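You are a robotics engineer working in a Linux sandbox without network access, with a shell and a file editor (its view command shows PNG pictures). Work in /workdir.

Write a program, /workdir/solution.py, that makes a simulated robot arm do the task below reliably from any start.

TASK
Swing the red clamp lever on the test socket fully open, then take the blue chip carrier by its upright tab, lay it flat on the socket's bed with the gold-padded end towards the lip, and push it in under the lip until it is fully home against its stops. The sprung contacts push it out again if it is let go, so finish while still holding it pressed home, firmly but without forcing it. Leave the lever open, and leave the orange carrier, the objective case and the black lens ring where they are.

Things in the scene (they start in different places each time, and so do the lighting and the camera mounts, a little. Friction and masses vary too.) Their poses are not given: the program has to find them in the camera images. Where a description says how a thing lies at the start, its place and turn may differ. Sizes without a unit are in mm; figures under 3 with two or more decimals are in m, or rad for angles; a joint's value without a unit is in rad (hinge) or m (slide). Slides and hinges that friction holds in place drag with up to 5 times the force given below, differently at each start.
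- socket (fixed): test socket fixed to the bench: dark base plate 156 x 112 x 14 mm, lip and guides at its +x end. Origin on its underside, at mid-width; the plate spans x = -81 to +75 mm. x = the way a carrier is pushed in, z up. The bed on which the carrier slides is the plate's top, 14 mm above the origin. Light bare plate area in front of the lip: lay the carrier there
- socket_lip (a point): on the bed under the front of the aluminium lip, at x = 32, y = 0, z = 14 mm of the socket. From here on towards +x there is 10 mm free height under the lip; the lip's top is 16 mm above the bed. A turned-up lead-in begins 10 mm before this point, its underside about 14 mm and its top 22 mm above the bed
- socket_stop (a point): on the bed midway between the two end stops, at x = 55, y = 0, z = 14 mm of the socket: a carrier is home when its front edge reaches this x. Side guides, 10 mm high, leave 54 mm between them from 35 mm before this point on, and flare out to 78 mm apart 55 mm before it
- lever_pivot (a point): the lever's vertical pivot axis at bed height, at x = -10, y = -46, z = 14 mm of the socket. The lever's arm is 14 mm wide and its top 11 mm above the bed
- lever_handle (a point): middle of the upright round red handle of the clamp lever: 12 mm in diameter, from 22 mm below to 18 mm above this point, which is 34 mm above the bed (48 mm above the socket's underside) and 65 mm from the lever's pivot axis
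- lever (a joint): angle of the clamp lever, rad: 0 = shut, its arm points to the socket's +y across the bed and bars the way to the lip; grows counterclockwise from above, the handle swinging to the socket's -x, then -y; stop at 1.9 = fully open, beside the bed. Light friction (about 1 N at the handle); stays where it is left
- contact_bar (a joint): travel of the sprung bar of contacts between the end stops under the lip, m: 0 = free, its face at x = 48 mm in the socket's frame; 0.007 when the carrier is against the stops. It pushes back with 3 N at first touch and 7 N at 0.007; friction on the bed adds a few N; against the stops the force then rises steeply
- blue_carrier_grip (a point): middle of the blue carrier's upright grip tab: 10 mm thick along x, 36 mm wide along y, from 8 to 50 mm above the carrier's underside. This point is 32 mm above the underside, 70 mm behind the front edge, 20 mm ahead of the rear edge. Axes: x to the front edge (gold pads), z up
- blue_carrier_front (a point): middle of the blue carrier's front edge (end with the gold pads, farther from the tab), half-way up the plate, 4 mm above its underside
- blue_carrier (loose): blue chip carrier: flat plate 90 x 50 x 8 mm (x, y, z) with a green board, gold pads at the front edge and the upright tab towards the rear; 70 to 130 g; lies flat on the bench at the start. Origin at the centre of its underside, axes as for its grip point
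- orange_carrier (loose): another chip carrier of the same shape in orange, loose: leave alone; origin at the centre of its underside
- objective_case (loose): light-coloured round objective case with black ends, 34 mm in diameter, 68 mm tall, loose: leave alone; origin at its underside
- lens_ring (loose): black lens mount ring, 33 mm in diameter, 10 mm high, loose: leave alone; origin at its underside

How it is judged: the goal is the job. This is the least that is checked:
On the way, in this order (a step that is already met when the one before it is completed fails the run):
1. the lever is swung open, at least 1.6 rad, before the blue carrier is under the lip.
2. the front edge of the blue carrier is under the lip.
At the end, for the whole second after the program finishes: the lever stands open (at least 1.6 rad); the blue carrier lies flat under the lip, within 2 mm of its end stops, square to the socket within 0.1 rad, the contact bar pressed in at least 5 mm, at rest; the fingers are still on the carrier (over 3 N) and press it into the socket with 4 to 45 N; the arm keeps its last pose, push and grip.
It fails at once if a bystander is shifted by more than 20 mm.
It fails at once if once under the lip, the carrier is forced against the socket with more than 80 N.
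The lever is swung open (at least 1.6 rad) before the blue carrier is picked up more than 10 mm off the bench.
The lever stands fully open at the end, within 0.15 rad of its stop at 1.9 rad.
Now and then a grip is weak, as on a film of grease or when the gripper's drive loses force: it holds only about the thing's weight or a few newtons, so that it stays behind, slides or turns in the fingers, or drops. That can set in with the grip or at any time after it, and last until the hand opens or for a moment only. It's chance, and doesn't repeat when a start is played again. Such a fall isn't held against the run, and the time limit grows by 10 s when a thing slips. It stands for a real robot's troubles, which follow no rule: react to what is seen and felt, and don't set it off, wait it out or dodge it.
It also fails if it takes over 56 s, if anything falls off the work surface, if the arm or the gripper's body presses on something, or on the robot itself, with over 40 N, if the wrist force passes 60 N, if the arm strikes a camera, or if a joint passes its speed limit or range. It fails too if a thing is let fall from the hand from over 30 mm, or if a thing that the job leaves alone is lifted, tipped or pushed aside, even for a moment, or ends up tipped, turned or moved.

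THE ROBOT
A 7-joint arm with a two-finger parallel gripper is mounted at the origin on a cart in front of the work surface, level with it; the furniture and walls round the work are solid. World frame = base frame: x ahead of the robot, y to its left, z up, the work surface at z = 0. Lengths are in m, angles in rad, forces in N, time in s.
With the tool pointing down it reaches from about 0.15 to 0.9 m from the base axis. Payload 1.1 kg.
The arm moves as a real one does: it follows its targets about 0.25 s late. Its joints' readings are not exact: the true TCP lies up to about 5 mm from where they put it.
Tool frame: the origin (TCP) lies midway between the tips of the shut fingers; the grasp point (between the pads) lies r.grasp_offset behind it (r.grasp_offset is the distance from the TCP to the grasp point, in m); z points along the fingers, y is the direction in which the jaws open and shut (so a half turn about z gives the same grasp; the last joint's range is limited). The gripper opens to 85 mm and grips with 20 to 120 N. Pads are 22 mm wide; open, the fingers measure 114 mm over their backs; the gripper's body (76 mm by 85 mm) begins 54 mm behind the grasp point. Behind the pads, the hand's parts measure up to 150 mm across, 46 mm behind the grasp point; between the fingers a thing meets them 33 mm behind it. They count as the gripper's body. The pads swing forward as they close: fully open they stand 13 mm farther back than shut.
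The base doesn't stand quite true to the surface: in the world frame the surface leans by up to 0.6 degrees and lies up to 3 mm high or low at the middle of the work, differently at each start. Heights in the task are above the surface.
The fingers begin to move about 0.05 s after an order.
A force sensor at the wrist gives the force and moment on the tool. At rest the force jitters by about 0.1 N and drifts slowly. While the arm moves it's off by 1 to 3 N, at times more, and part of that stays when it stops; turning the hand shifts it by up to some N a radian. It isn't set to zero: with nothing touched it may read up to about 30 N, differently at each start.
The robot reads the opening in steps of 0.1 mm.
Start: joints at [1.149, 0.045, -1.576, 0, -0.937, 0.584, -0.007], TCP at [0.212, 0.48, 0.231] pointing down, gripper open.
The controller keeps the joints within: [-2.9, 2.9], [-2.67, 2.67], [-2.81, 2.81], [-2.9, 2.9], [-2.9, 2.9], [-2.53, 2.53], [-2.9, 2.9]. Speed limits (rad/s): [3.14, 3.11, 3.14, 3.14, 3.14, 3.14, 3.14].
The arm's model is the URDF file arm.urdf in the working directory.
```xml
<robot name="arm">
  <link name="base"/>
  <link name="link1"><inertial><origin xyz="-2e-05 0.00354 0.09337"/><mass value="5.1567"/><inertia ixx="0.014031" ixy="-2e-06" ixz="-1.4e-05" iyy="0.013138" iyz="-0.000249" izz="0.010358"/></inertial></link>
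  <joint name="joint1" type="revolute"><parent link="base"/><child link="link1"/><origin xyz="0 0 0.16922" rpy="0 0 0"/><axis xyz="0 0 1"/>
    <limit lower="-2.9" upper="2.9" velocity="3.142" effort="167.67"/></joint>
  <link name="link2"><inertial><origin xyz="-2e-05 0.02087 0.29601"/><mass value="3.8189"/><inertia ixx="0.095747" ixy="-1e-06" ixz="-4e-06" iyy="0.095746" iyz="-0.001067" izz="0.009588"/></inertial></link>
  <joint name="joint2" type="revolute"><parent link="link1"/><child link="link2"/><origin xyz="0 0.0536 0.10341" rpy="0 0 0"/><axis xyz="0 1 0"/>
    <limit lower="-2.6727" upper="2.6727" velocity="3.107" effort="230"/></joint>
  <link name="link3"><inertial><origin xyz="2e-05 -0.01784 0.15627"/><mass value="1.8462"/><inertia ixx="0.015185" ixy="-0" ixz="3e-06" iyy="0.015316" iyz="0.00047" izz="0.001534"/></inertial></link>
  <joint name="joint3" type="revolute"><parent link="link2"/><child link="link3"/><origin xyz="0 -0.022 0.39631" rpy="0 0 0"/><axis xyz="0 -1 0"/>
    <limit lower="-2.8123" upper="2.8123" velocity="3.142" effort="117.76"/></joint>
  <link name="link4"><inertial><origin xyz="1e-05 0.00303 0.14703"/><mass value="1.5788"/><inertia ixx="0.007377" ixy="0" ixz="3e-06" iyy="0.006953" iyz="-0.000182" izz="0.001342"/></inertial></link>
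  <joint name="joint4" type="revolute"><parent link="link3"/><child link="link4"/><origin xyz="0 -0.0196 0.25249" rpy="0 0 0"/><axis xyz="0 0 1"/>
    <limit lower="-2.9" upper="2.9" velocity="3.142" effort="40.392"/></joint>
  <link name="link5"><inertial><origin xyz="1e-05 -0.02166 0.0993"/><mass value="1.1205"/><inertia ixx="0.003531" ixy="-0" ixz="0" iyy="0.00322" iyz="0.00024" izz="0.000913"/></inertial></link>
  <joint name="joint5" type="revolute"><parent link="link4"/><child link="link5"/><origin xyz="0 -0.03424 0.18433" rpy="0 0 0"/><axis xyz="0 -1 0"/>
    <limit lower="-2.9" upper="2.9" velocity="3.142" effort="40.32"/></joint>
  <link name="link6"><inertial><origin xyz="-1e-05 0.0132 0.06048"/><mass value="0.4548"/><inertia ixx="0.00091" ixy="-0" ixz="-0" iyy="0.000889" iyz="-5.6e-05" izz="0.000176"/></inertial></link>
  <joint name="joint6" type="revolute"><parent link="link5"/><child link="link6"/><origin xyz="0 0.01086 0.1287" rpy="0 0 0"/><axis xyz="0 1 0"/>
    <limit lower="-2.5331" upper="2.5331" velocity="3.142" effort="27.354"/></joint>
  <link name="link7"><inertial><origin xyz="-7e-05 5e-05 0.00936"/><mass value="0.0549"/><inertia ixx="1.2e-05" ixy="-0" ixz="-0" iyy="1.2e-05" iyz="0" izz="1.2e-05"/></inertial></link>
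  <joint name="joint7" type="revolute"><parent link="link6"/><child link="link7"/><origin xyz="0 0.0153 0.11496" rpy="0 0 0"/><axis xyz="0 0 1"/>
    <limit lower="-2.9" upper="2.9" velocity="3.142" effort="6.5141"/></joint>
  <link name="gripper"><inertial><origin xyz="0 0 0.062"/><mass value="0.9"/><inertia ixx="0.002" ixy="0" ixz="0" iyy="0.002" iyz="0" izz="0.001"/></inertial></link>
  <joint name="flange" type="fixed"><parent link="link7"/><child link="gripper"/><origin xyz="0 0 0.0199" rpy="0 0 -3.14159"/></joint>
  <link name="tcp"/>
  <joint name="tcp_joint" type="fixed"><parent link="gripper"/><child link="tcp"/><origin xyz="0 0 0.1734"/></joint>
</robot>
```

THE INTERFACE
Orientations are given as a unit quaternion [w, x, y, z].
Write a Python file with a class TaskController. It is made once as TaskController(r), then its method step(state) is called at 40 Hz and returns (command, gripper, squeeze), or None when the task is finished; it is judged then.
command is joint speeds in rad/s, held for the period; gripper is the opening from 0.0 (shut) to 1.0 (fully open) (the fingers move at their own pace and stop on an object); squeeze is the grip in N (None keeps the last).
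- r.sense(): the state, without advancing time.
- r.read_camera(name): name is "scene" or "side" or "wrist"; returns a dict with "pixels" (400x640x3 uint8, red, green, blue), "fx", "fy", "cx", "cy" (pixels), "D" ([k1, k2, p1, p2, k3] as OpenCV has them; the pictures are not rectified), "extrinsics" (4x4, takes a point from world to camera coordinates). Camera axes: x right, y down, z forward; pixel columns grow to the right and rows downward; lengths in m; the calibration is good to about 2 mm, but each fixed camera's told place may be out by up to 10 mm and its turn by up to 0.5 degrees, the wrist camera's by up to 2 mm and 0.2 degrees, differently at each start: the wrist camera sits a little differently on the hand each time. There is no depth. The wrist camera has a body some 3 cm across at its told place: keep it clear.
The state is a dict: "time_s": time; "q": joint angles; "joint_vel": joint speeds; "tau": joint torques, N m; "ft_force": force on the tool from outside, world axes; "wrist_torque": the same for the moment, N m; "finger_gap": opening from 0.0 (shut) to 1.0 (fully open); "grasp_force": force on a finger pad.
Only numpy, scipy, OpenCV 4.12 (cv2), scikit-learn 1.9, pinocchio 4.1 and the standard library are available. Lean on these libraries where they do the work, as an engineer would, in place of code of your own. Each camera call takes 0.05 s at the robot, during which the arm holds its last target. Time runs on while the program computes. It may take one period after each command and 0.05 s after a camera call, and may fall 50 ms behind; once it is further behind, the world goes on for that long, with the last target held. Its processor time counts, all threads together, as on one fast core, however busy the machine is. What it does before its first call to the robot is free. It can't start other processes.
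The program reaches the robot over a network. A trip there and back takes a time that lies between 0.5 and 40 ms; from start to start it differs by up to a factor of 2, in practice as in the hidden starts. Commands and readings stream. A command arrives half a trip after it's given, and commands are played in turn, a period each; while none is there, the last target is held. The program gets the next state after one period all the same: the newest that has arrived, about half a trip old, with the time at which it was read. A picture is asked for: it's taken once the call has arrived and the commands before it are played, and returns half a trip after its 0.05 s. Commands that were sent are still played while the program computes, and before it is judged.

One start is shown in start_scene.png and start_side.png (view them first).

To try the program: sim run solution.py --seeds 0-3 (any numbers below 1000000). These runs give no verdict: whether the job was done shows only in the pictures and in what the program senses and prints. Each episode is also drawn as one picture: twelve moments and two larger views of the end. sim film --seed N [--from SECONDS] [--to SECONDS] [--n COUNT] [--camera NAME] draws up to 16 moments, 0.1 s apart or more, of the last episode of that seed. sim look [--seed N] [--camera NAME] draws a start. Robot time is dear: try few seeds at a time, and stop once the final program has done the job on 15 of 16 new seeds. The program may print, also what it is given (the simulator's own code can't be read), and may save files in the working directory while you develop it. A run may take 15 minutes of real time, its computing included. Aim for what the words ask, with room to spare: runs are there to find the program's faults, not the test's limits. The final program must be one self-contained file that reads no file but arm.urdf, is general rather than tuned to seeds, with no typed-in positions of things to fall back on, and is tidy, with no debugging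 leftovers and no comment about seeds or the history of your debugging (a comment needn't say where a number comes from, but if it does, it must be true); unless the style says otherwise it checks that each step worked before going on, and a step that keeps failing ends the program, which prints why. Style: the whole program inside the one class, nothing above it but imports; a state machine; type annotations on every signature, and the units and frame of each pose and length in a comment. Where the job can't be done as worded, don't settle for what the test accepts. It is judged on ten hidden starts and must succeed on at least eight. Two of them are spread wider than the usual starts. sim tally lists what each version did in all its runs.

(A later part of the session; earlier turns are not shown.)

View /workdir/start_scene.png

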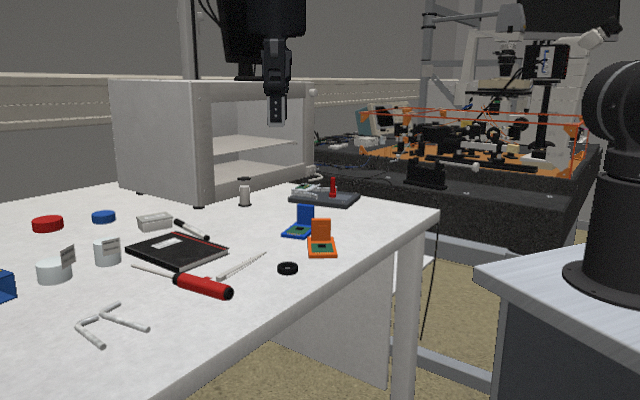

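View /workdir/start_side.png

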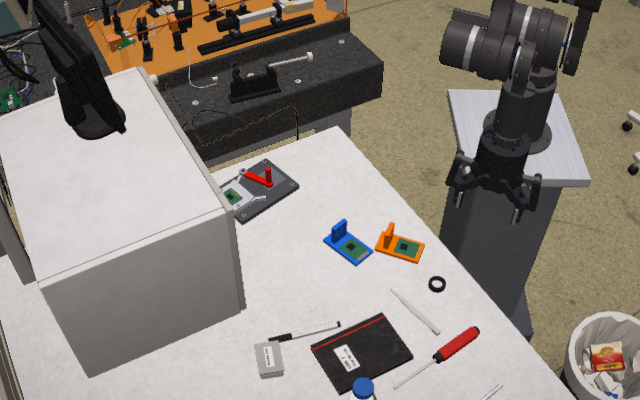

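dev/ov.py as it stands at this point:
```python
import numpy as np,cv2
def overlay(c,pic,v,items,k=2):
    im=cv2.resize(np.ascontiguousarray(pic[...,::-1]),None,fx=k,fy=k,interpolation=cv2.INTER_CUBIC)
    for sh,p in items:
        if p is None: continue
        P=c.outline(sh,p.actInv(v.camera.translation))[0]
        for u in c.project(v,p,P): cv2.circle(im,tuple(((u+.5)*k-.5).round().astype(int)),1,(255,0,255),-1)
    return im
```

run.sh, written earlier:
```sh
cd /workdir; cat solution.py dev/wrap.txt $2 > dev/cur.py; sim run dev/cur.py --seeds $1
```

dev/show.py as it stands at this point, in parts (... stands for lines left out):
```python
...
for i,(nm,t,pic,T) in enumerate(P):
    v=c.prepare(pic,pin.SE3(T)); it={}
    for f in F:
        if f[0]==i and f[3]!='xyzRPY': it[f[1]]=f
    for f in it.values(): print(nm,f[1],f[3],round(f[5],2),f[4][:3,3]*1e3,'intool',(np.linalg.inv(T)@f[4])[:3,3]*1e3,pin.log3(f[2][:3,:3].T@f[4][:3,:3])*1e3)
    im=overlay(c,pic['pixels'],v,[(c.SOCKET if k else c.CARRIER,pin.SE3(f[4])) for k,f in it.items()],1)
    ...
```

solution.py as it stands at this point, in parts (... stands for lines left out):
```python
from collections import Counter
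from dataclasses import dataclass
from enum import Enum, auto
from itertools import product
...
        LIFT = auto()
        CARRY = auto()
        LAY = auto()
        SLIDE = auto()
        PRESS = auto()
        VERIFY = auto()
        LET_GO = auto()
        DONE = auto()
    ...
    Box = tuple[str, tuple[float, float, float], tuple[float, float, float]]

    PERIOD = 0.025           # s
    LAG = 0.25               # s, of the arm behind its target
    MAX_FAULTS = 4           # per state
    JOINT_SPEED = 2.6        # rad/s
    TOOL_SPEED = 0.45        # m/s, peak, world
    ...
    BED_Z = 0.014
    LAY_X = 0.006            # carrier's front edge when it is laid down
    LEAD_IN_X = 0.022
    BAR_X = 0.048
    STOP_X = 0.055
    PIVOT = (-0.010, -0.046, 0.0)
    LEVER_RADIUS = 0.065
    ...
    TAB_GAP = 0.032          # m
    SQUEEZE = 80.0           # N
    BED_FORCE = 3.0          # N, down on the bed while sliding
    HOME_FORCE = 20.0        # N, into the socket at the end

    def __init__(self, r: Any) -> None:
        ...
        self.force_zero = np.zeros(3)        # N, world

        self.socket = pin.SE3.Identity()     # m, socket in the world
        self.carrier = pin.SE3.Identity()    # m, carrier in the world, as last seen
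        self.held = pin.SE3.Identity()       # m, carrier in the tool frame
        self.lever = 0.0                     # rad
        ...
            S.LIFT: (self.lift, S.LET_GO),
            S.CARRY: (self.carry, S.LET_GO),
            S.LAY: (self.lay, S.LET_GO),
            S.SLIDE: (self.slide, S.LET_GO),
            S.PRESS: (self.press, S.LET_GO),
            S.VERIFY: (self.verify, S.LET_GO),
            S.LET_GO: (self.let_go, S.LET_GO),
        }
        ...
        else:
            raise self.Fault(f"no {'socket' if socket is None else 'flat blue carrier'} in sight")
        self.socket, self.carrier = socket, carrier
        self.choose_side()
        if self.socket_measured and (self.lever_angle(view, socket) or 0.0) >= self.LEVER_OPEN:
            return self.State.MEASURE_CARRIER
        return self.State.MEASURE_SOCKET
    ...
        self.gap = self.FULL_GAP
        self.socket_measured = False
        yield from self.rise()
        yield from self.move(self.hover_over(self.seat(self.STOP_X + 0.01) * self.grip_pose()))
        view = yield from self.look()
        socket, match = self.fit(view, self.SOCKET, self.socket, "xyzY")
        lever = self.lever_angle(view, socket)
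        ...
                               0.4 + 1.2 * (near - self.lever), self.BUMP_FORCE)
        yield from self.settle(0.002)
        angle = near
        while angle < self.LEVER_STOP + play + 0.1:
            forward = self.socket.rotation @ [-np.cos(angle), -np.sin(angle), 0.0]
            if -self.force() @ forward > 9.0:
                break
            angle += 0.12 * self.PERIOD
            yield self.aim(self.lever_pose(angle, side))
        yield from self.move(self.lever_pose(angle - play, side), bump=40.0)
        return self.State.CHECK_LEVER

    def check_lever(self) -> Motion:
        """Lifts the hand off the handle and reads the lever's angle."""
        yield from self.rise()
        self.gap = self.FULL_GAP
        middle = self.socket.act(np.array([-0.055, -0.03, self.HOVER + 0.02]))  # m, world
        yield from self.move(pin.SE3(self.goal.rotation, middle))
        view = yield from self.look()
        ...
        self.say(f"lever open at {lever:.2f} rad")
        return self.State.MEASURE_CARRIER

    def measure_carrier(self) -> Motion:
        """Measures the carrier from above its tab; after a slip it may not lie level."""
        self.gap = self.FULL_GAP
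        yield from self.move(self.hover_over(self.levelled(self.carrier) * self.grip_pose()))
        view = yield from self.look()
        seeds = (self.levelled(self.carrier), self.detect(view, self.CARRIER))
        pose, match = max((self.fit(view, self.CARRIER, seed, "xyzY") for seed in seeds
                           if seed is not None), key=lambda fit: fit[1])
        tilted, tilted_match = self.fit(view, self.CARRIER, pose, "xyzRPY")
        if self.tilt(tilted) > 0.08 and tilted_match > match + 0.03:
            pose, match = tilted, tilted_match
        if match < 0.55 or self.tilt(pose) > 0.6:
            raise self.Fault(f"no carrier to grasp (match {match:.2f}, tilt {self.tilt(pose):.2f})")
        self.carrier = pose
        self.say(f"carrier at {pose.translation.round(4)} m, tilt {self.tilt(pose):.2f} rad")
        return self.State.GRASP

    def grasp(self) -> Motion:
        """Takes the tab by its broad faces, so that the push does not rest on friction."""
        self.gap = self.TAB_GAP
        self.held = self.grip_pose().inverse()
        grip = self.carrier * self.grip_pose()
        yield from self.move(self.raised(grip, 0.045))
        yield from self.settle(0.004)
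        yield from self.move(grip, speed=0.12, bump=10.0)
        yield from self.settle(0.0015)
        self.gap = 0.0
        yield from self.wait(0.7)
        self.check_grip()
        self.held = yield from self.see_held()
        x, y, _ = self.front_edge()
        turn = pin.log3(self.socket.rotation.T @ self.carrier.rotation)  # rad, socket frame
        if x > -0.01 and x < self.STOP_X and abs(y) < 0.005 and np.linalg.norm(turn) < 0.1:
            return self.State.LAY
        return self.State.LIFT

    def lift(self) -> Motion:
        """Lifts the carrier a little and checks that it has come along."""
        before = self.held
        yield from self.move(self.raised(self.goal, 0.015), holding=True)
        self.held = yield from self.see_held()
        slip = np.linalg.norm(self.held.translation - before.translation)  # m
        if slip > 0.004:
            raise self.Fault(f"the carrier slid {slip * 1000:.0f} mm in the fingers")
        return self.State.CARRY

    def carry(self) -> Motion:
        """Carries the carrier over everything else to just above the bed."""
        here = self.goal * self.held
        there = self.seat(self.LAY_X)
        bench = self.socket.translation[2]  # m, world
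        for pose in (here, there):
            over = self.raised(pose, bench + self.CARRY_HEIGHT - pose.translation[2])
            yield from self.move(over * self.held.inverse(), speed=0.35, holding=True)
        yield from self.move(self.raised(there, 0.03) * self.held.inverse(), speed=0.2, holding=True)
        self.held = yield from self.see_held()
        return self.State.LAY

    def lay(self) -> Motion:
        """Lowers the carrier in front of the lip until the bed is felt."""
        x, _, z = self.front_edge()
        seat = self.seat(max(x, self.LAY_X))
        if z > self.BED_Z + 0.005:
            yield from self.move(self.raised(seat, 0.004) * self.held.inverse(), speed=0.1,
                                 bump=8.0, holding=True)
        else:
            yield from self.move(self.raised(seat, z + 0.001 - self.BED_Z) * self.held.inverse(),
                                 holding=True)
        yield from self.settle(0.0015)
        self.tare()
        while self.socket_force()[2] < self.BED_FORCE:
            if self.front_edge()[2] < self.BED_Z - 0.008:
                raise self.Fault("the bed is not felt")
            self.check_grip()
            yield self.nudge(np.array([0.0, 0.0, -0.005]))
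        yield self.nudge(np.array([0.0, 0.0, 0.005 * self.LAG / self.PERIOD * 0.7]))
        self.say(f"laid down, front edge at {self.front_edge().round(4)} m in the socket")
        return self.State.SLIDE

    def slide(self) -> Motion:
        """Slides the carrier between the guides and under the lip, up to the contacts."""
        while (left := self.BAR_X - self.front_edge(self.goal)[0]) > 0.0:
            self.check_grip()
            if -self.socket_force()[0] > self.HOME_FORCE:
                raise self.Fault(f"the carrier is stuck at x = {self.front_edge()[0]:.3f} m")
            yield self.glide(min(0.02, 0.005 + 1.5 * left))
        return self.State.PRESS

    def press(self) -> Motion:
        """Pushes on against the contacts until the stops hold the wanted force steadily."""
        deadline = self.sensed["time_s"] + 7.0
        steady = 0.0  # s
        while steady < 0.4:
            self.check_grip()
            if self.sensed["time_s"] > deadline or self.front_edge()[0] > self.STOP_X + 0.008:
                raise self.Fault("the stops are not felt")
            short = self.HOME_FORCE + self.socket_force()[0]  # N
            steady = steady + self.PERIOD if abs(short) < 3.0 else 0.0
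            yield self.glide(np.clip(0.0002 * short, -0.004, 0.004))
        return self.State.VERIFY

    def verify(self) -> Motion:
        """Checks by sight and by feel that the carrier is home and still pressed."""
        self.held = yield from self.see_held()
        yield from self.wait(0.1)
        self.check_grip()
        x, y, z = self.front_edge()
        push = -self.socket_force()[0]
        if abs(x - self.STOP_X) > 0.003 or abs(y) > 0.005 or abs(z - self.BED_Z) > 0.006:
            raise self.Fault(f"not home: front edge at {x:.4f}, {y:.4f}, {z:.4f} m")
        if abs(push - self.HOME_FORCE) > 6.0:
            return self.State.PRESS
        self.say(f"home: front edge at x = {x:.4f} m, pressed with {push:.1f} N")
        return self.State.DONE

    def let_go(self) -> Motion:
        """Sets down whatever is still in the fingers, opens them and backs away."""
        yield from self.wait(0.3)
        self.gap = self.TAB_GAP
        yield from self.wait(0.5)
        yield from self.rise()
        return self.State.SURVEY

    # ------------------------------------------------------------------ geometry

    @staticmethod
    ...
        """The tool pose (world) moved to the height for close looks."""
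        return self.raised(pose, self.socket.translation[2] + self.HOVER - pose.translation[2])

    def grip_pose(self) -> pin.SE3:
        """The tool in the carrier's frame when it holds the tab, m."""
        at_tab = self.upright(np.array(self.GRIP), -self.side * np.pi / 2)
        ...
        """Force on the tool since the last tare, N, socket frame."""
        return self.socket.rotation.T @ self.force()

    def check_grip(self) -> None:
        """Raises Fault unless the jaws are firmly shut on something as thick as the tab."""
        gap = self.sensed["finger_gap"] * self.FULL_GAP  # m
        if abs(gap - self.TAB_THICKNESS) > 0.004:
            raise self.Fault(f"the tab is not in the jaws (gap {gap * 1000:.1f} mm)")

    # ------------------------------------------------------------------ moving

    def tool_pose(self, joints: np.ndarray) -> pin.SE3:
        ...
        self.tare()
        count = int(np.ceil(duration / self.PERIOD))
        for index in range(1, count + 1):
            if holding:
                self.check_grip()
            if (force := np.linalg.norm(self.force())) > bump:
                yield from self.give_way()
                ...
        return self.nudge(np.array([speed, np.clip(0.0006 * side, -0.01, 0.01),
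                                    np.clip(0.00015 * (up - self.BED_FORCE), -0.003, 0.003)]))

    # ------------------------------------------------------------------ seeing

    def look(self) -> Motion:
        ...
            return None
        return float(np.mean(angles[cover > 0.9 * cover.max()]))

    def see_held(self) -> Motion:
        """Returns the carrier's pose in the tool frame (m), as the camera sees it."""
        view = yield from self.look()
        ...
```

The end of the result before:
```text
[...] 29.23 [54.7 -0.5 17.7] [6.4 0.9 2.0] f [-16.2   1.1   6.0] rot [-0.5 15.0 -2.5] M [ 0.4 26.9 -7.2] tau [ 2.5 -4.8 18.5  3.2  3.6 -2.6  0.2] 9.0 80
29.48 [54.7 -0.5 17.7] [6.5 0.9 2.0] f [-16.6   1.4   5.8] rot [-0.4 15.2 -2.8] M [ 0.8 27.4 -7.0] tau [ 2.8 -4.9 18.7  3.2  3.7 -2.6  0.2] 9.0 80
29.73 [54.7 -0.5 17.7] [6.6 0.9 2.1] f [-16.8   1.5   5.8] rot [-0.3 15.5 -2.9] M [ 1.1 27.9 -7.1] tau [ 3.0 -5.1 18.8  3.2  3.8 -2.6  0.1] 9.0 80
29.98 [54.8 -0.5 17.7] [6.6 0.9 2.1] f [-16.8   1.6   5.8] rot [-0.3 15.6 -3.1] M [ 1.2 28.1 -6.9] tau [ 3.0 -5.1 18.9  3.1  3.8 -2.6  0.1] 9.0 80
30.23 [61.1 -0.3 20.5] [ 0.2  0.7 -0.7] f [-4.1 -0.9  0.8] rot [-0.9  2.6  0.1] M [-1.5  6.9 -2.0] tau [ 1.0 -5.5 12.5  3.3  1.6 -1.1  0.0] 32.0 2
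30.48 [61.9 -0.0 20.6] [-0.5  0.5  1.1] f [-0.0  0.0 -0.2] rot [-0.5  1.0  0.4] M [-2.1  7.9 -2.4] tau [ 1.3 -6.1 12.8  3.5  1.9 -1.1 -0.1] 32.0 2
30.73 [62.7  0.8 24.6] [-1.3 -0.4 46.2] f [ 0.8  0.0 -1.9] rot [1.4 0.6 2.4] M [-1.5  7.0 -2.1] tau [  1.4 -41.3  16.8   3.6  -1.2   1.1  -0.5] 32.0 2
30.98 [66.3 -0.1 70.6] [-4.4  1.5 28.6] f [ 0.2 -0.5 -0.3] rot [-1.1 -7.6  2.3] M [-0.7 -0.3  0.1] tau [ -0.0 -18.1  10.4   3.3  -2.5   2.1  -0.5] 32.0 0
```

```bash
cd /workdir; cat > dev/a4.py <<'E'
import sys,glob,pickle,numpy as np,types
sys.path[:0]=['.','dev']
from solution import *; from ov import *
np.set_printoptions(precision=1,suppress=True,floatmode='fixed',linewidth=200)
c=TaskController(types.SimpleNamespace(grasp_offset=.0187))
L,P,F=pickle.load(open(sorted(glob.glob('dev/r_*.pkl'))[0],'rb'))
o=[]
for i in (4,6,9,12):
    nm,t,pic,T=P[i]; T=pin.SE3(T); v=c.prepare(pic,T); p0=T*c.grip_pose().inverse()
    for fr in ('xyz','xyzR','xyzRPY'):
        p,m=c.fit(v,c.CARRIER,p0,fr); d=p0.actInv(p); print(i,fr,round(m,2),d.translation*1e3,pin.log3(d.rotation)*1e3)
    p,m=c.fit(v,c.CARRIER,p0,'xyz')
    o.append(overlay(c,pic['pixels'],v,[(c.CARRIER,p)],4)[800:1360,680:1480])
cv2.imwrite('dev/m.png',np.vstack([np.hstack(o[:2]),np.hstack(o[2:])]))
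E
python3 dev/a4.py
```

View /workdir/dev/m.png

```text
4 xyz 0.59 [1.1 0.8 0.4] [ 0.0  0.0 -0.0]
4 xyzR 0.59 [1.0 1.0 0.9] [24.3  0.0 -0.0]
4 xyzRPY 0.59 [1.1 1.0 0.3] [ 17.9 -16.6  -5.7]
6 xyz 0.6 [0.8 0.9 0.6] [0.0 0.0 0.0]
6 xyzR 0.59 [0.8 1.1 1.0] [22.6  0.0  0.0]
6 xyzRPY 0.59 [0.9 1.2 0.5] [ 20.4 -15.3  -5.7]
9 xyz 0.38 [1.3 0.1 3.7] [-0.0 -0.0 -0.0]
9 xyzR 0.41 [1.2 0.5 3.8] [43.7 -0.0 -0.0]
9 xyzRPY 0.41 [1.2 0.4 3.2] [ 33.2 -20.6  -1.5]
12 xyz 0.51 [ 1.0  0.6 -0.2] [-0.0 -0.0  0.0]
12 xyzR 0.5 [1.0 0.7 0.1] [ 9.8 -0.0  0.0]
12 xyzRPY 0.48 [ 0.8  0.7 -1.3] [ 4.1 11.0 -0.7]
```

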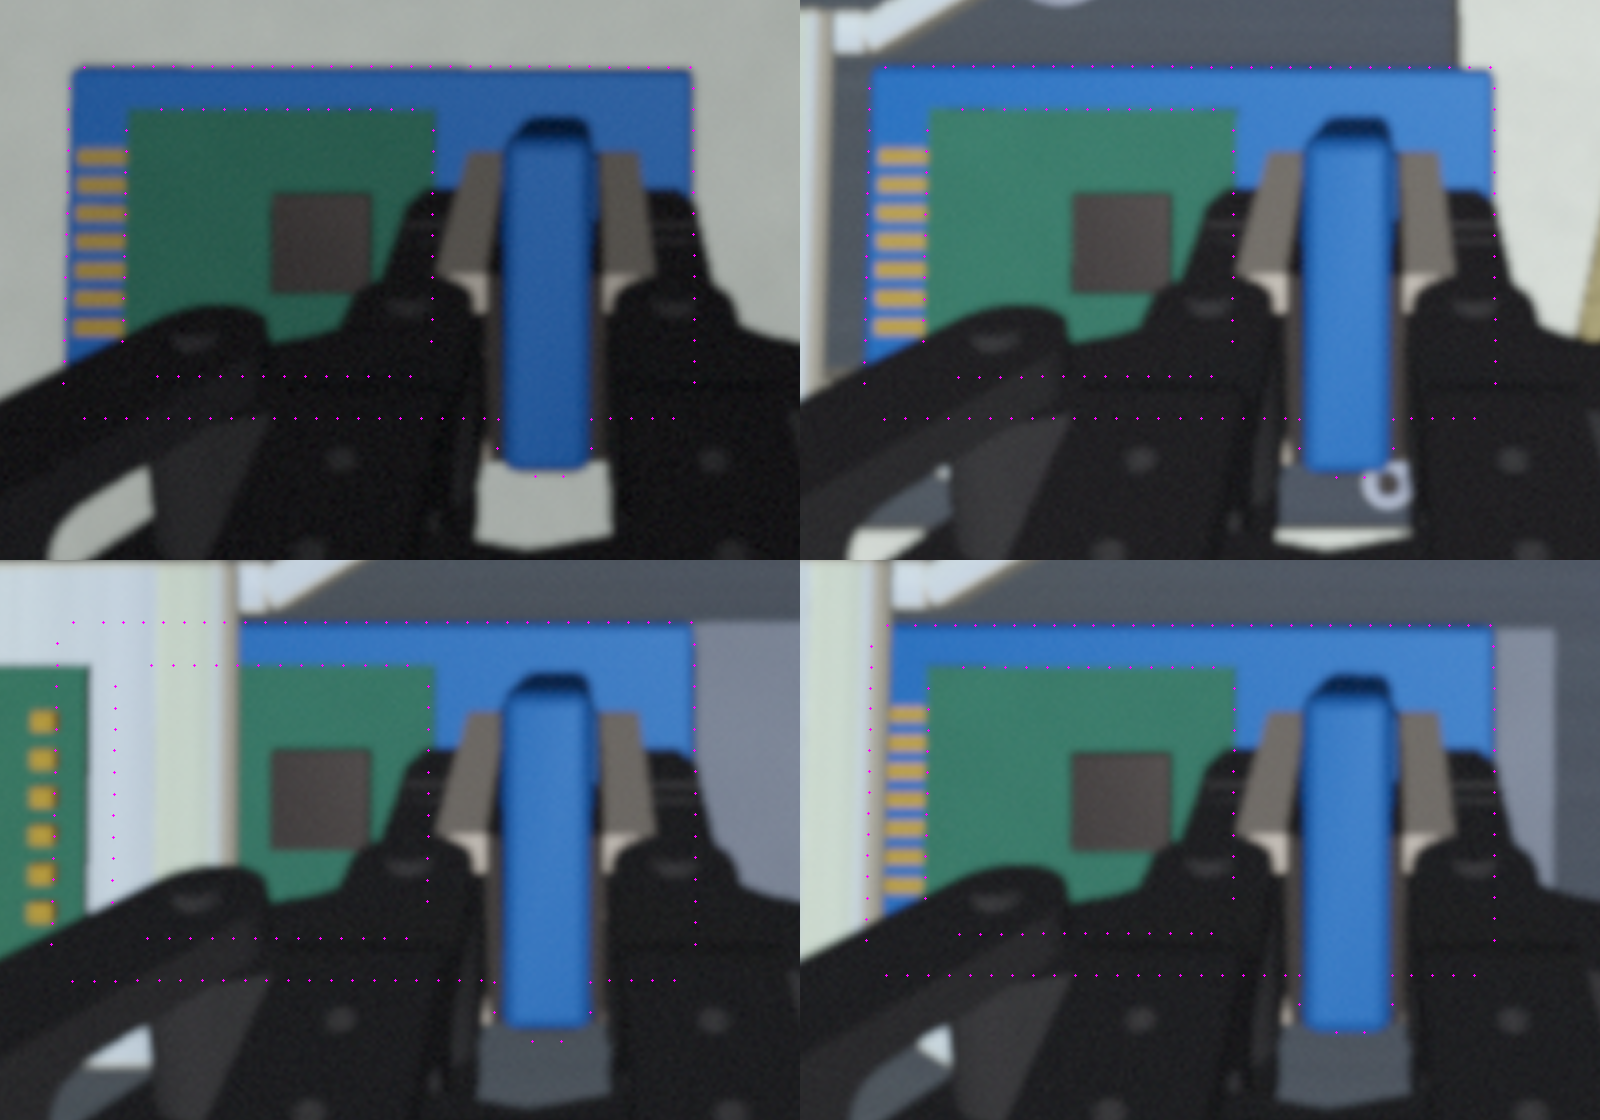

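```bash
cd /workdir; python3 - <<'E'
s=open('solution.py').read()
def rep(a,b):
    global s
    assert s.count(a)==1,(s.count(a),a); s=s.replace(a,b)
def between(a,b,new):
    global s
    i=s.index(a); j=s.index(b,i) if b else len(s); s=s[:i]+new+s[j:]
rep("        SLIDE = auto()\n        PRESS = auto()\n","        PUSH = auto()\n")
rep("            S.SLIDE: (self.slide, S.LET_GO),\n            S.PRESS: (self.press, S.LET_GO),\n","            S.PUSH: (self.push, S.LET_GO),\n")
rep("    LAG = 0.25               # s, of the arm behind its target\n","")
rep("    BAR_X = 0.048\n","")
rep("HOME_FORCE = 20.0","HOME_FORCE = 18.0")
rep("# m, carrier in the world, as last seen","# m, where the carrier lies or is to be put, world")
rep('''        self.choose_side()
        if self.socket_measured''','''        side = min((1, -1), key=self.grasp_cost)
        if side != self.side:
            self.side, self.socket_measured = side, False
        if self.socket_measured''')
rep('''        yield from self.move(self.hover_over(self.seat(self.STOP_X + 0.01) * self.grip_pose()))
''','''        pushing = self.seat(self.STOP_X) * self.grip_pose(self.side)
        beside = self.socket.act(np.array([0.0, 0.035 * self.side, self.HOVER]))  # m, world
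        yield from self.move(pin.SE3(pushing.rotation, beside))
''')
rep("play + 0.1:","play + 0.16:"); rep("forward > 9.0","forward > 10.0"); rep("angle += 0.12 *","angle += 0.16 *")
rep('''side), bump=40.0)
''','''side), bump=40.0)
        yield from self.wait(0.2)
''')
rep("[-0.055, -0.03, self.HOVER + 0.02]","[-0.07, -0.04, self.HOVER + 0.02]")
between("    def measure_carrier","    # ------------------------------------------------------------------ geometry",'''    def measure_carrier(self) -> Motion:
        """Measures the carrier from above its tab; after a fall it may not lie level."""
        self.gap = self.FULL_GAP
        level = self.levelled(self.carrier)
        yield from self.move(self.hover_over(level * self.grip_pose(self.side)))
        view = yield from self.look()
        pose, match = self.fit(view, self.CARRIER, level, "xyzY")
        tilted, tilted_match = self.fit(view, self.CARRIER, pose, "xyzRPY")
        if self.tilt(tilted) > 0.08 and tilted_match > match + 0.05:
            pose, match = tilted, tilted_match
        if match < 0.5 or self.tilt(pose) > 0.6:
            raise self.Fault(f"no carrier to grasp (match {match:.2f}, tilt {self.tilt(pose):.2f})")
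        self.carrier = pose
        self.say(f"carrier at {pose.translation.round(4)} m, tilt {self.tilt(pose):.2f} rad")
        return self.State.GRASP

    def grasp(self) -> Motion:
        """Takes the tab by its broad faces, so that the push does not rest on friction."""
        self.gap = self.TAB_GAP
        grip = self.carrier * self.grip_pose(self.side)
        self.held = grip.actInv(self.carrier)
        yield from self.move(self.raised(grip, 0.045))
        yield from self.settle(0.004)
        yield from self.move(grip, speed=0.1, bump=10.0)
        yield from self.settle(0.002)
        self.tare()
        self.gap = 0.0
        yield from self.wait(0.6)
        self.check_grip()
        x, y, z = self.front_edge()
        skew = np.linalg.norm(pin.log3(self.socket.rotation.T @ self.carrier.rotation))  # rad
        on_bed = (abs(z - self.BED_Z) < 0.006 and abs(y) < 0.006 and skew < 0.12
                  and -0.01 < x < self.STOP_X + 0.005)
        yield from self.see_held("xy" if on_bed else "xyz", slack=0.008)
        return self.State.PUSH if on_bed else self.State.LIFT

    def lift(self) -> Motion:
        """Lifts the carrier a little and checks that it has come along."""
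        yield from self.move(self.raised(self.goal, 0.012), holding=True)
        yield from self.see_held("xyz")
        return self.State.CARRY

    def carry(self) -> Motion:
        """Carries the carrier over everything else to a little above the bed."""
        here, there = self.levelled(self.goal * self.held), self.seat(self.LAY_X)
        height = self.socket.translation[2] + self.CARRY_HEIGHT  # m, world
        for pose in (here, there):
            over = self.raised(pose, height - pose.translation[2])
            yield from self.move(over * self.held.inverse(), speed=0.35, holding=True)
        self.carrier = there
        yield from self.settle(0.015)
        yield from self.move(self.raised(there, 0.03) * self.held.inverse(), speed=0.2, holding=True)
        yield from self.see_held("xyz")
        return self.State.LAY

    def lay(self) -> Motion:
        """Lowers the carrier in front of the lip until the bed is felt."""
        above = self.raised(self.seat(self.LAY_X), 0.006) * self.held.inverse()
        yield from self.move(above, speed=0.06, bump=8.0, holding=True)
        yield from self.settle(0.002)
        self.tare()
        while self.socket_force()[2] < self.BED_FORCE:
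            self.check_grip()
            if self.front_edge()[2] < self.BED_Z - 0.006:
                raise self.Fault("the bed is not felt")
            yield self.nudge(np.array([0.0, 0.0, -0.006]))
        touch = self.front_edge()[2]  # m, socket frame
        if touch > self.BED_Z + 0.007:
            raise self.Fault("the carrier rests on something above the bed")
        yield self.aim(self.raised(self.goal, touch + 0.0005 - self.front_edge(self.goal)[2]))
        self.say(f"laid down, front edge at {self.front_edge().round(4)} m in the socket")
        return self.State.PUSH

    def push(self) -> Motion:
        """Slides the carrier in, slowing as the force grows, until that is steady at its goal."""
        deadline = self.sensed["time_s"] + 11.0
        steady = 0.0  # s
        while steady < 0.4:
            self.check_grip()
            if self.sensed["time_s"] > deadline or self.front_edge()[0] > self.STOP_X + 0.008:
                raise self.Fault("the stops are not felt")
            short = self.HOME_FORCE + self.socket_force()[0]  # N
            steady = steady + self.PERIOD if abs(short) < 3.0 else 0.0
            yield self.glide(np.clip(0.0008 * short, -0.012, 0.012))
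        return self.State.VERIFY

    def verify(self) -> Motion:
        """Checks by sight and by feel that the carrier is home and still pressed."""
        yield from self.see_held("xy", slack=0.006)
        yield from self.wait(0.2)
        self.check_grip()
        x, y, z = self.front_edge()
        force = -self.socket_force()[0]  # N
        if abs(x - self.STOP_X) > 0.003 or abs(y) > 0.006 or z > self.BED_Z + 0.007:
            raise self.Fault(f"not home: front edge at {x:.4f}, {y:.4f}, {z:.4f} m in the socket")
        if abs(force - self.HOME_FORCE) > 5.0:
            return self.State.PUSH
        self.say(f"home: front edge at x = {x:.4f} m, pressed with {force:.1f} N")
        return self.State.DONE

    def let_go(self) -> Motion:
        """Puts the carrier down if it is still in the jaws, opens them and backs away."""
        in_jaws = self.gap == 0.0 and self.jaw_gap() > self.TAB_THICKNESS / 2
        if in_jaws:
            tool = self.tool_pose(self.sensed["q"])
            drop = (tool * self.held).translation[2] - self.carrier.translation[2]  # m
            x, y, _ = self.front_edge()
            if self.LEAD_IN_X < x < self.STOP_X + 0.01 and abs(y) < 0.01:
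                off_contacts = self.socket.rotation @ [-0.014, 0.0, 0.0]  # m, world
                tool = pin.SE3(tool.rotation, tool.translation + off_contacts)
                yield from self.move(tool, speed=0.04, bump=40.0)
            elif drop > 0.004:
                with suppress(self.Fault):  # a bump means that it is down already
                    yield from self.move(self.raised(tool, 0.002 - drop), speed=0.025, bump=5.0)
            yield from self.settle(0.002)
            put = (self.tool_pose(self.sensed["q"]) * self.held).translation  # m, world
            self.carrier = pin.SE3(self.carrier.rotation, np.r_[put[:2], self.carrier.translation[2]])
        self.gap = self.TAB_GAP
        yield from self.wait(0.4)
        yield from self.rise()
        return self.State.MEASURE_CARRIER if in_jaws else self.State.SURVEY

''')
rep("from dataclasses","from contextlib import suppress\nfrom dataclasses")
between("    def grip_pose","    def seat",'''    def grip_pose(self, side: int) -> pin.SE3:
        """The tool in the carrier's frame (m) when it holds the tab, camera on that side."""
        at_tab = self.upright(np.array(self.GRIP), -side * np.pi / 2)
        lean = pin.rpy.rpyToMatrix(0.0, self.LEAN, 0.0)
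        return at_tab * pin.SE3(lean, lean @ [0.0, 0.0, self.robot.grasp_offset])

    def grasp_cost(self, side: int) -> tuple[float, float]:
        """Ranks the two grasps: the last joint must reach both ends, and turn little."""
        at_pick, at_socket = (abs(self.twist(pose * self.grip_pose(side)))
                              for pose in (self.carrier, self.seat(self.STOP_X)))
        return max(at_pick, at_socket, self.MAX_TWIST), at_pick

''')
between("    def check_grip","    # ------------------------------------------------------------------ moving",'''    def jaw_gap(self) -> float:
        """Distance between the pads, m."""
        return self.sensed["finger_gap"] * self.FULL_GAP

    def check_held(self) -> None:
        """Raises Fault unless the jaws are shut on something as thick as the tab."""
        if abs(self.jaw_gap() - self.TAB_THICKNESS) > 0.004:
            raise self.Fault(f"the jaws are not on the tab (gap {self.jaw_gap() * 1000:.1f} mm)")

    def check_grip(self) -> None:
        """Raises Fault unless the tab is held, and firmly."""
        self.check_held()
        if self.sensed["grasp_force"] < 0.3 * self.SQUEEZE:
            raise self.Fault(f"the grip is weak ({self.sensed['grasp_force']:.1f} N)")

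''')
rep("            if holding:\n                self.check_grip()","            if holding:\n                self.check_held()")
between("    def nudge","    # ------------------------------------------------------------------ seeing",'''    def nudge(self, velocity: np.ndarray, spin: np.ndarray = np.zeros(3)) -> np.ndarray:
        """Joint speeds (rad/s) for one period at a tool velocity (m/s, socket frame)
        and spin (rad/s, world)."""
        shift = self.socket.rotation @ velocity * self.PERIOD
        return self.aim(pin.SE3(pin.exp3(spin * self.PERIOD) @ self.goal.rotation,
                                self.goal.translation + shift))

    def glide(self, speed: float) -> np.ndarray:
        """One period along the socket's x at speed (m/s): resting lightly on the bed, yielding
        sideways to the guides, and keeping the carrier square although the wrist gives."""
        _, side, up = self.socket_force()
        side -= np.clip(side, -1.5, 1.5)
        carrier = self.tool_pose(self.sensed["q"]) * self.held
        skew = pin.log3(self.socket.rotation @ carrier.rotation.T)  # rad, world
        return self.nudge(np.array([speed, np.clip(0.0006 * side, -0.01, 0.01),
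                                    np.clip(0.00022 * (up - self.BED_FORCE), -0.003, 0.003)]),
                          1.5 * skew)

''')
between("    def see_held",None,'''    def see_held(self, freedom: str, slack: float = 0.004) -> Motion:
        """Updates the carrier's place in the hand from a picture. Raises Fault if it has
        turned, if it has slid by more than slack (m), or if the grip is not firm."""
        view = yield from self.look()
        self.check_held()
        expected = view.tool * self.held
        sags = (0.0, 0.012, 0.024) if "z" in freedom else (0.0,)  # m
        pose, match = max((self.fit(view, self.CARRIER, self.raised(expected, -sag), freedom)
                           for sag in sags), key=lambda fit: fit[1])
        if match < 0.25:
            raise self.Fault(f"the carrier is not seen in the hand (match {match:.2f})")
        self.held = view.tool.actInv(pose)
        slid = np.linalg.norm(pose.translation - expected.translation)  # m
        rolled, _ = self.fit(view, self.CARRIER, pose, freedom + "R")
        turned = np.linalg.norm(pin.log3(pose.actInv(rolled).rotation))  # rad
        if slid > slack or turned > 0.1:
            raise self.Fault(f"the carrier slid {slid * 1000:.0f} mm and turned {turned:.2f} rad")
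        self.check_grip()
''')
open('solution.py','w').write(s)
E
sed -i 's/lay slide press verify/lay push verify/' dev/wrap.txt; sed -i "s/f\[3\]!='xyzRPY'/'R' not in f[3] and (f[1] not in it or f[5]>=it[f[1]][5])/" dev/show.py
bash dev/run.sh 23; python3 dev/show.py -1 lay,push,verify 8
```

```text
seed 23: ran (30.87 s, 1.1 s of it while the program computed)
  peaks (forces smoothed over 0.04 s; joint_speed as a share of its limit): {'wrist_N': 22.18, 'joint_speed': 0.79}
  printed:
    [  4.1 s] socket at [0.4548 0.2239 0.0011] m, lever at 0.21 rad
    [ 11.8 s] lever open at 1.89 rad
    [ 13.4 s] carrier at [0.622  0.2908 0.0009] m, tilt 0.00 rad
    [ 21.9 s] laid down, front edge at [0.0073 0.0003 0.0169] m in the socket
    [ 29.5 s] home: front edge at x = 0.0552 m, pressed with 18.3 N
seed 23 drawn, picture: /workdir/pics/film_5_23.png
1 run
== survey 0.0
== measure_socket 1.73
== swing_lever 4.03
== check_lever 10.48
== measure_carrier 11.71
== grasp 13.33
== lift 15.84
== carry 16.81
== lay 19.97
20.18 tool [-63.6  -5.9  62.1] front [ 6.3  0.5 46.1] goal [ 5.6  0.1 44.2] f [-0.2  0.0  0.2] gap 9.0 g 79
20.38 tool [-63.4  -5.9  61.2] front [ 6.4  0.5 45.2] goal [ 5.7  0.1 36.1] f [-0.1 -0.3  0.5] gap 9.0 g 79
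20.57 tool [-63.3  -5.9  55.2] front [ 6.5  0.6 39.2] goal [ 5.9  0.0 25.0] f [0.0 0.1 0.5] gap 9.0 g 79
20.77 tool [-63.5  -5.9  45.2] front [ 6.3  0.6 29.2] goal [ 6.0 -0.0 20.0] f [0.1 0.6 0.6] gap 9.0 g 79
20.98 tool [-63.5  -5.8  38.6] front [ 6.3  0.7 22.5] goal [ 6.0 -0.0 20.0] f [ 0.0 -0.2  0.4] gap 9.0 g 79
21.18 tool [-63.1  -5.6  37.1] front [ 6.7  0.9 21.1] goal [ 6.0 -0.0 19.0] f [-0.2 -0.0  0.1] gap 9.0 g 79
21.38 tool [-63.0  -5.8  36.1] front [ 6.8  0.7 20.1] goal [ 6.0 -0.0 17.8] f [-0.3 -0.1  0.1] gap 9.0 g 79
21.57 tool [-63.0  -6.0  34.8] front [ 6.9  0.4 18.9] goal [ 6.0 -0.0 16.6] f [-0.2  0.1 -0.1] gap 9.0 g 79
21.77 tool [-62.8  -6.1  33.6] front [ 7.0  0.4 17.6] goal [ 6.0 -0.0 15.4] f [-0.1 -0.1  0.1] gap 9.0 g 79
== push 21.95
21.98 tool [-62.5  -6.1  32.7] front [ 7.3  0.3 16.8] goal [ 6.6 -0.0 17.4] f [-1.3  0.2  4.6] gap 9.0 g 80
22.18 tool [-62.3  -6.2  32.7] front [ 7.6  0.2 16.8] goal [ 9.0 -0.0 17.4] f [0.0 0.7 3.6] gap 9.0 g 80
22.38 tool [-62.6  -7.1  32.9] front [ 7.2 -0.7 16.7] goal [11.4 -0.0 17.5] f [-0.9  1.2  5.6] gap 9.0 g 80
22.57 tool [-60.0  -7.2  33.2] front [ 9.7 -0.8 16.9] goal [13.8 -0.0 17.5] f [-0.6  0.2  1.3] gap 9.0 g 79
22.77 tool [-56.8  -6.9  33.7] front [13.0 -0.5 17.5] goal [16.2 -0.0 17.4] f [-0.3  0.1  0.1] gap 9.0 g 79
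22.98 tool [-53.8  -6.7  34.1] front [16.0 -0.3 18.0] goal [18.6 -0.0 17.3] f [-0.1  0.3  0.0] gap 9.0 g 79
23.18 tool [-51.4  -6.5  34.0] front [18.4 -0.0 18.0] goal [21.0 -0.0 17.2] f [ 0.1 -0.2  0.2] gap 9.0 g 79
23.38 tool [-49.0  -6.3  33.9] front [20.8  0.1 17.9] goal [23.4 -0.0 17.0] f [-0.0  0.1  0.2] gap 9.0 g 79
23.57 tool [-46.6  -6.2  33.8] front [23.2  0.2 17.7] goal [25.8 -0.0 16.9] f [-0.3  0.0  0.1] gap 9.0 g 79
23.77 tool [-44.3  -6.1  33.6] front [25.5  0.3 17.5] goal [28.2 -0.0 16.7] f [-0.0 -0.0  0.0] gap 9.0 g 79
23.98 tool [-41.9  -6.0  33.4] front [27.9  0.4 17.3] goal [30.6 -0.0 16.6] f [-0.4 -0.2 -0.1] gap 9.0 g 79
24.18 tool [-39.6  -5.8  33.2] front [30.2  0.6 17.1] goal [33.0  0.0 16.5] f [-0.0 -0.1  0.4] gap 9.0 g 79
24.38 tool [-37.2  -5.6  33.2] front [32.6  0.8 17.1] goal [35.4  0.0 16.4] f [-0.5  0.2  1.4] gap 9.0 g 79
24.57 tool [-34.7  -5.8  33.2] front [35.1  0.6 17.1] goal [37.8  0.0 16.3] f [-0.6 -0.1  1.7] gap 9.0 g 79
24.77 tool [-32.2  -6.1  33.1] front [37.6  0.3 17.0] goal [40.2  0.0 16.3] f [-0.7  0.0  2.2] gap 9.0 g 79
24.98 tool [-29.8  -6.2  33.1] front [40.0  0.2 17.0] goal [42.6  0.0 16.2] f [-0.8 -0.1  2.6] gap 9.0 g 79
25.18 tool [-27.4  -6.3  33.1] front [42.4  0.2 17.0] goal [45.0  0.0 16.2] f [-1.0  0.2  2.9] gap 9.0 g 80
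25.38 tool [-24.9  -6.3  33.1] front [44.9  0.2 17.0] goal [47.4  0.0 16.2] f [-0.9  0.3  3.0] gap 9.0 g 80
25.57 tool [-22.5  -6.3  33.1] front [47.3  0.1 17.0] goal [49.8 -0.0 16.2] f [-1.1  0.3  3.2] gap 9.0 g 80
25.77 tool [-21.1  -6.7  33.2] front [48.6 -0.3 16.9] goal [51.9  0.0 16.4] f [-5.7  1.6  7.1] gap 9.0 g 80
25.98 tool [-19.4  -6.9  33.2] front [50.3 -0.5 16.9] goal [53.8  0.1 16.7] f [-6.6  1.9  7.4] gap 9.0 g 80
26.18 tool [-17.9  -7.0  33.3] front [51.9 -0.6 16.9] goal [55.6  0.1 16.9] f [-7.6  2.0  7.3] gap 9.0 g 80
26.38 tool [-16.5  -7.2  33.3] front [53.2 -0.8 16.9] goal [57.2  0.2 17.2] f [-8.0  2.2  7.0] gap 9.0 g 80
26.57 tool [-15.2  -7.3  33.3] front [54.5 -0.9 17.0] goal [58.8  0.3 17.4] f [-8.8  2.3  6.6] gap 9.0 g 80
26.77 tool [-14.9  -7.4  33.4] front [54.8 -1.0 16.9] goal [59.8  0.6 17.8] f [-13.7   4.5  10.4] gap 9.0 g 81
26.98 tool [-14.9  -7.4  33.5] front [54.8 -1.1 16.9] goal [60.3  1.0 18.3] f [-15.1   4.7  10.7] gap 9.0 g 81
27.18 tool [-14.9  -7.4  33.6] front [54.8 -1.1 17.0] goal [60.9  1.4 18.7] f [-14.6   4.1   9.2] gap 9.0 g 81
27.38 tool [-14.9  -7.4  33.6] front [54.8 -1.1 17.0] goal [61.5  1.7 19.2] f [-14.4   4.1   8.9] gap 9.0 g 81
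27.57 tool [-14.9  -7.4  33.6] front [54.8 -1.1 17.0] goal [62.1  2.1 19.6] f [-14.3   4.2   8.9] gap 9.0 g 81
27.77 tool [-14.9  -7.4  33.6] front [54.8 -1.1 17.0] goal [62.6  2.4 20.0] f [-15.2   4.3  10.1] gap 9.0 g 81
27.98 tool [-14.9  -7.4  33.6] front [54.8 -1.0 17.0] goal [63.0  2.8 20.5] f [-16.4   4.6  11.3] gap 9.0 g 81
== verify 28.15
28.18 tool [-14.9  -7.3  33.5] front [54.8 -1.1 16.9] goal [63.2  3.1 20.9] f [-17.2   4.6  12.1] gap 9.0 g 81
28.38 tool [-14.9  -7.3  33.5] front [54.8 -1.1 16.9] goal [63.2  3.1 20.9] f [-17.9   4.8  12.6] gap 9.0 g 81
28.57 tool [-14.9  -7.3  33.5] front [54.8 -1.1 16.9] goal [63.2  3.1 20.9] f [-18.2   4.9  12.8] gap 9.0 g 81
28.77 tool [-14.9  -7.3  33.5] front [54.8 -1.1 16.9] goal [63.2  3.1 20.9] f [-18.1   4.9  12.8] gap 9.0 g 81
28.98 tool [-14.9  -7.4  33.5] front [54.8 -1.1 16.9] goal [63.2  3.1 20.9] f [-18.2   5.0  12.9] gap 9.0 g 81
29.34 tool [-14.9  -7.4  33.5] front [55.2 -0.9 16.9] goal [63.6  3.3 20.9] f [-18.1   5.0  13.0] gap 9.0 g 81
survey True xyzY 1.0 [452.9 220.9  -1.3] intool [-53.6  38.6 381.6] [ 0.0 -0.0 -0.9]
survey False xyzY 1.0 [624.4 289.3  -0.3] intool [129.0  66.5 380.9] [0.0 0.0 1.0]
measure_socket True xyzY 0.98 [454.8 223.9   1.1] intool [ -2.1  -1.9 118.7] [0.0 0.0 4.5]
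check_lever True xyzY 0.91 [455.2 220.4   1.0] intool [ 78.0  -6.0 134.9] [0.0 0.0 0.1]
measure_carrier False xyzY 1.0 [622.0 290.8   0.9] intool [-39.5 -27.7 110.1] [ 0.0 -0.0 -3.2]
grasp False xyz 0.6 [622.7 291.1   3.9] intool [-10.8 -25.0  13.8] [-0.0  0.0  0.0]
lift False xyz 0.6 [621.7 290.5  13.1] intool [-11.1 -25.2  14.5] [-0.0  0.0  0.0]
carry False xyz 0.6 [418.5 209.7  47.6] intool [-10.9 -24.8  13.5] [-0.0  0.0  0.0]
verify False xy 0.28 [464.6 227.1  18.3] intool [-11.1 -25.2  13.4] [-0.0  0.0  0.0]
```

View /workdir/pics/film_5_23.png

View /workdir/dev/m.png

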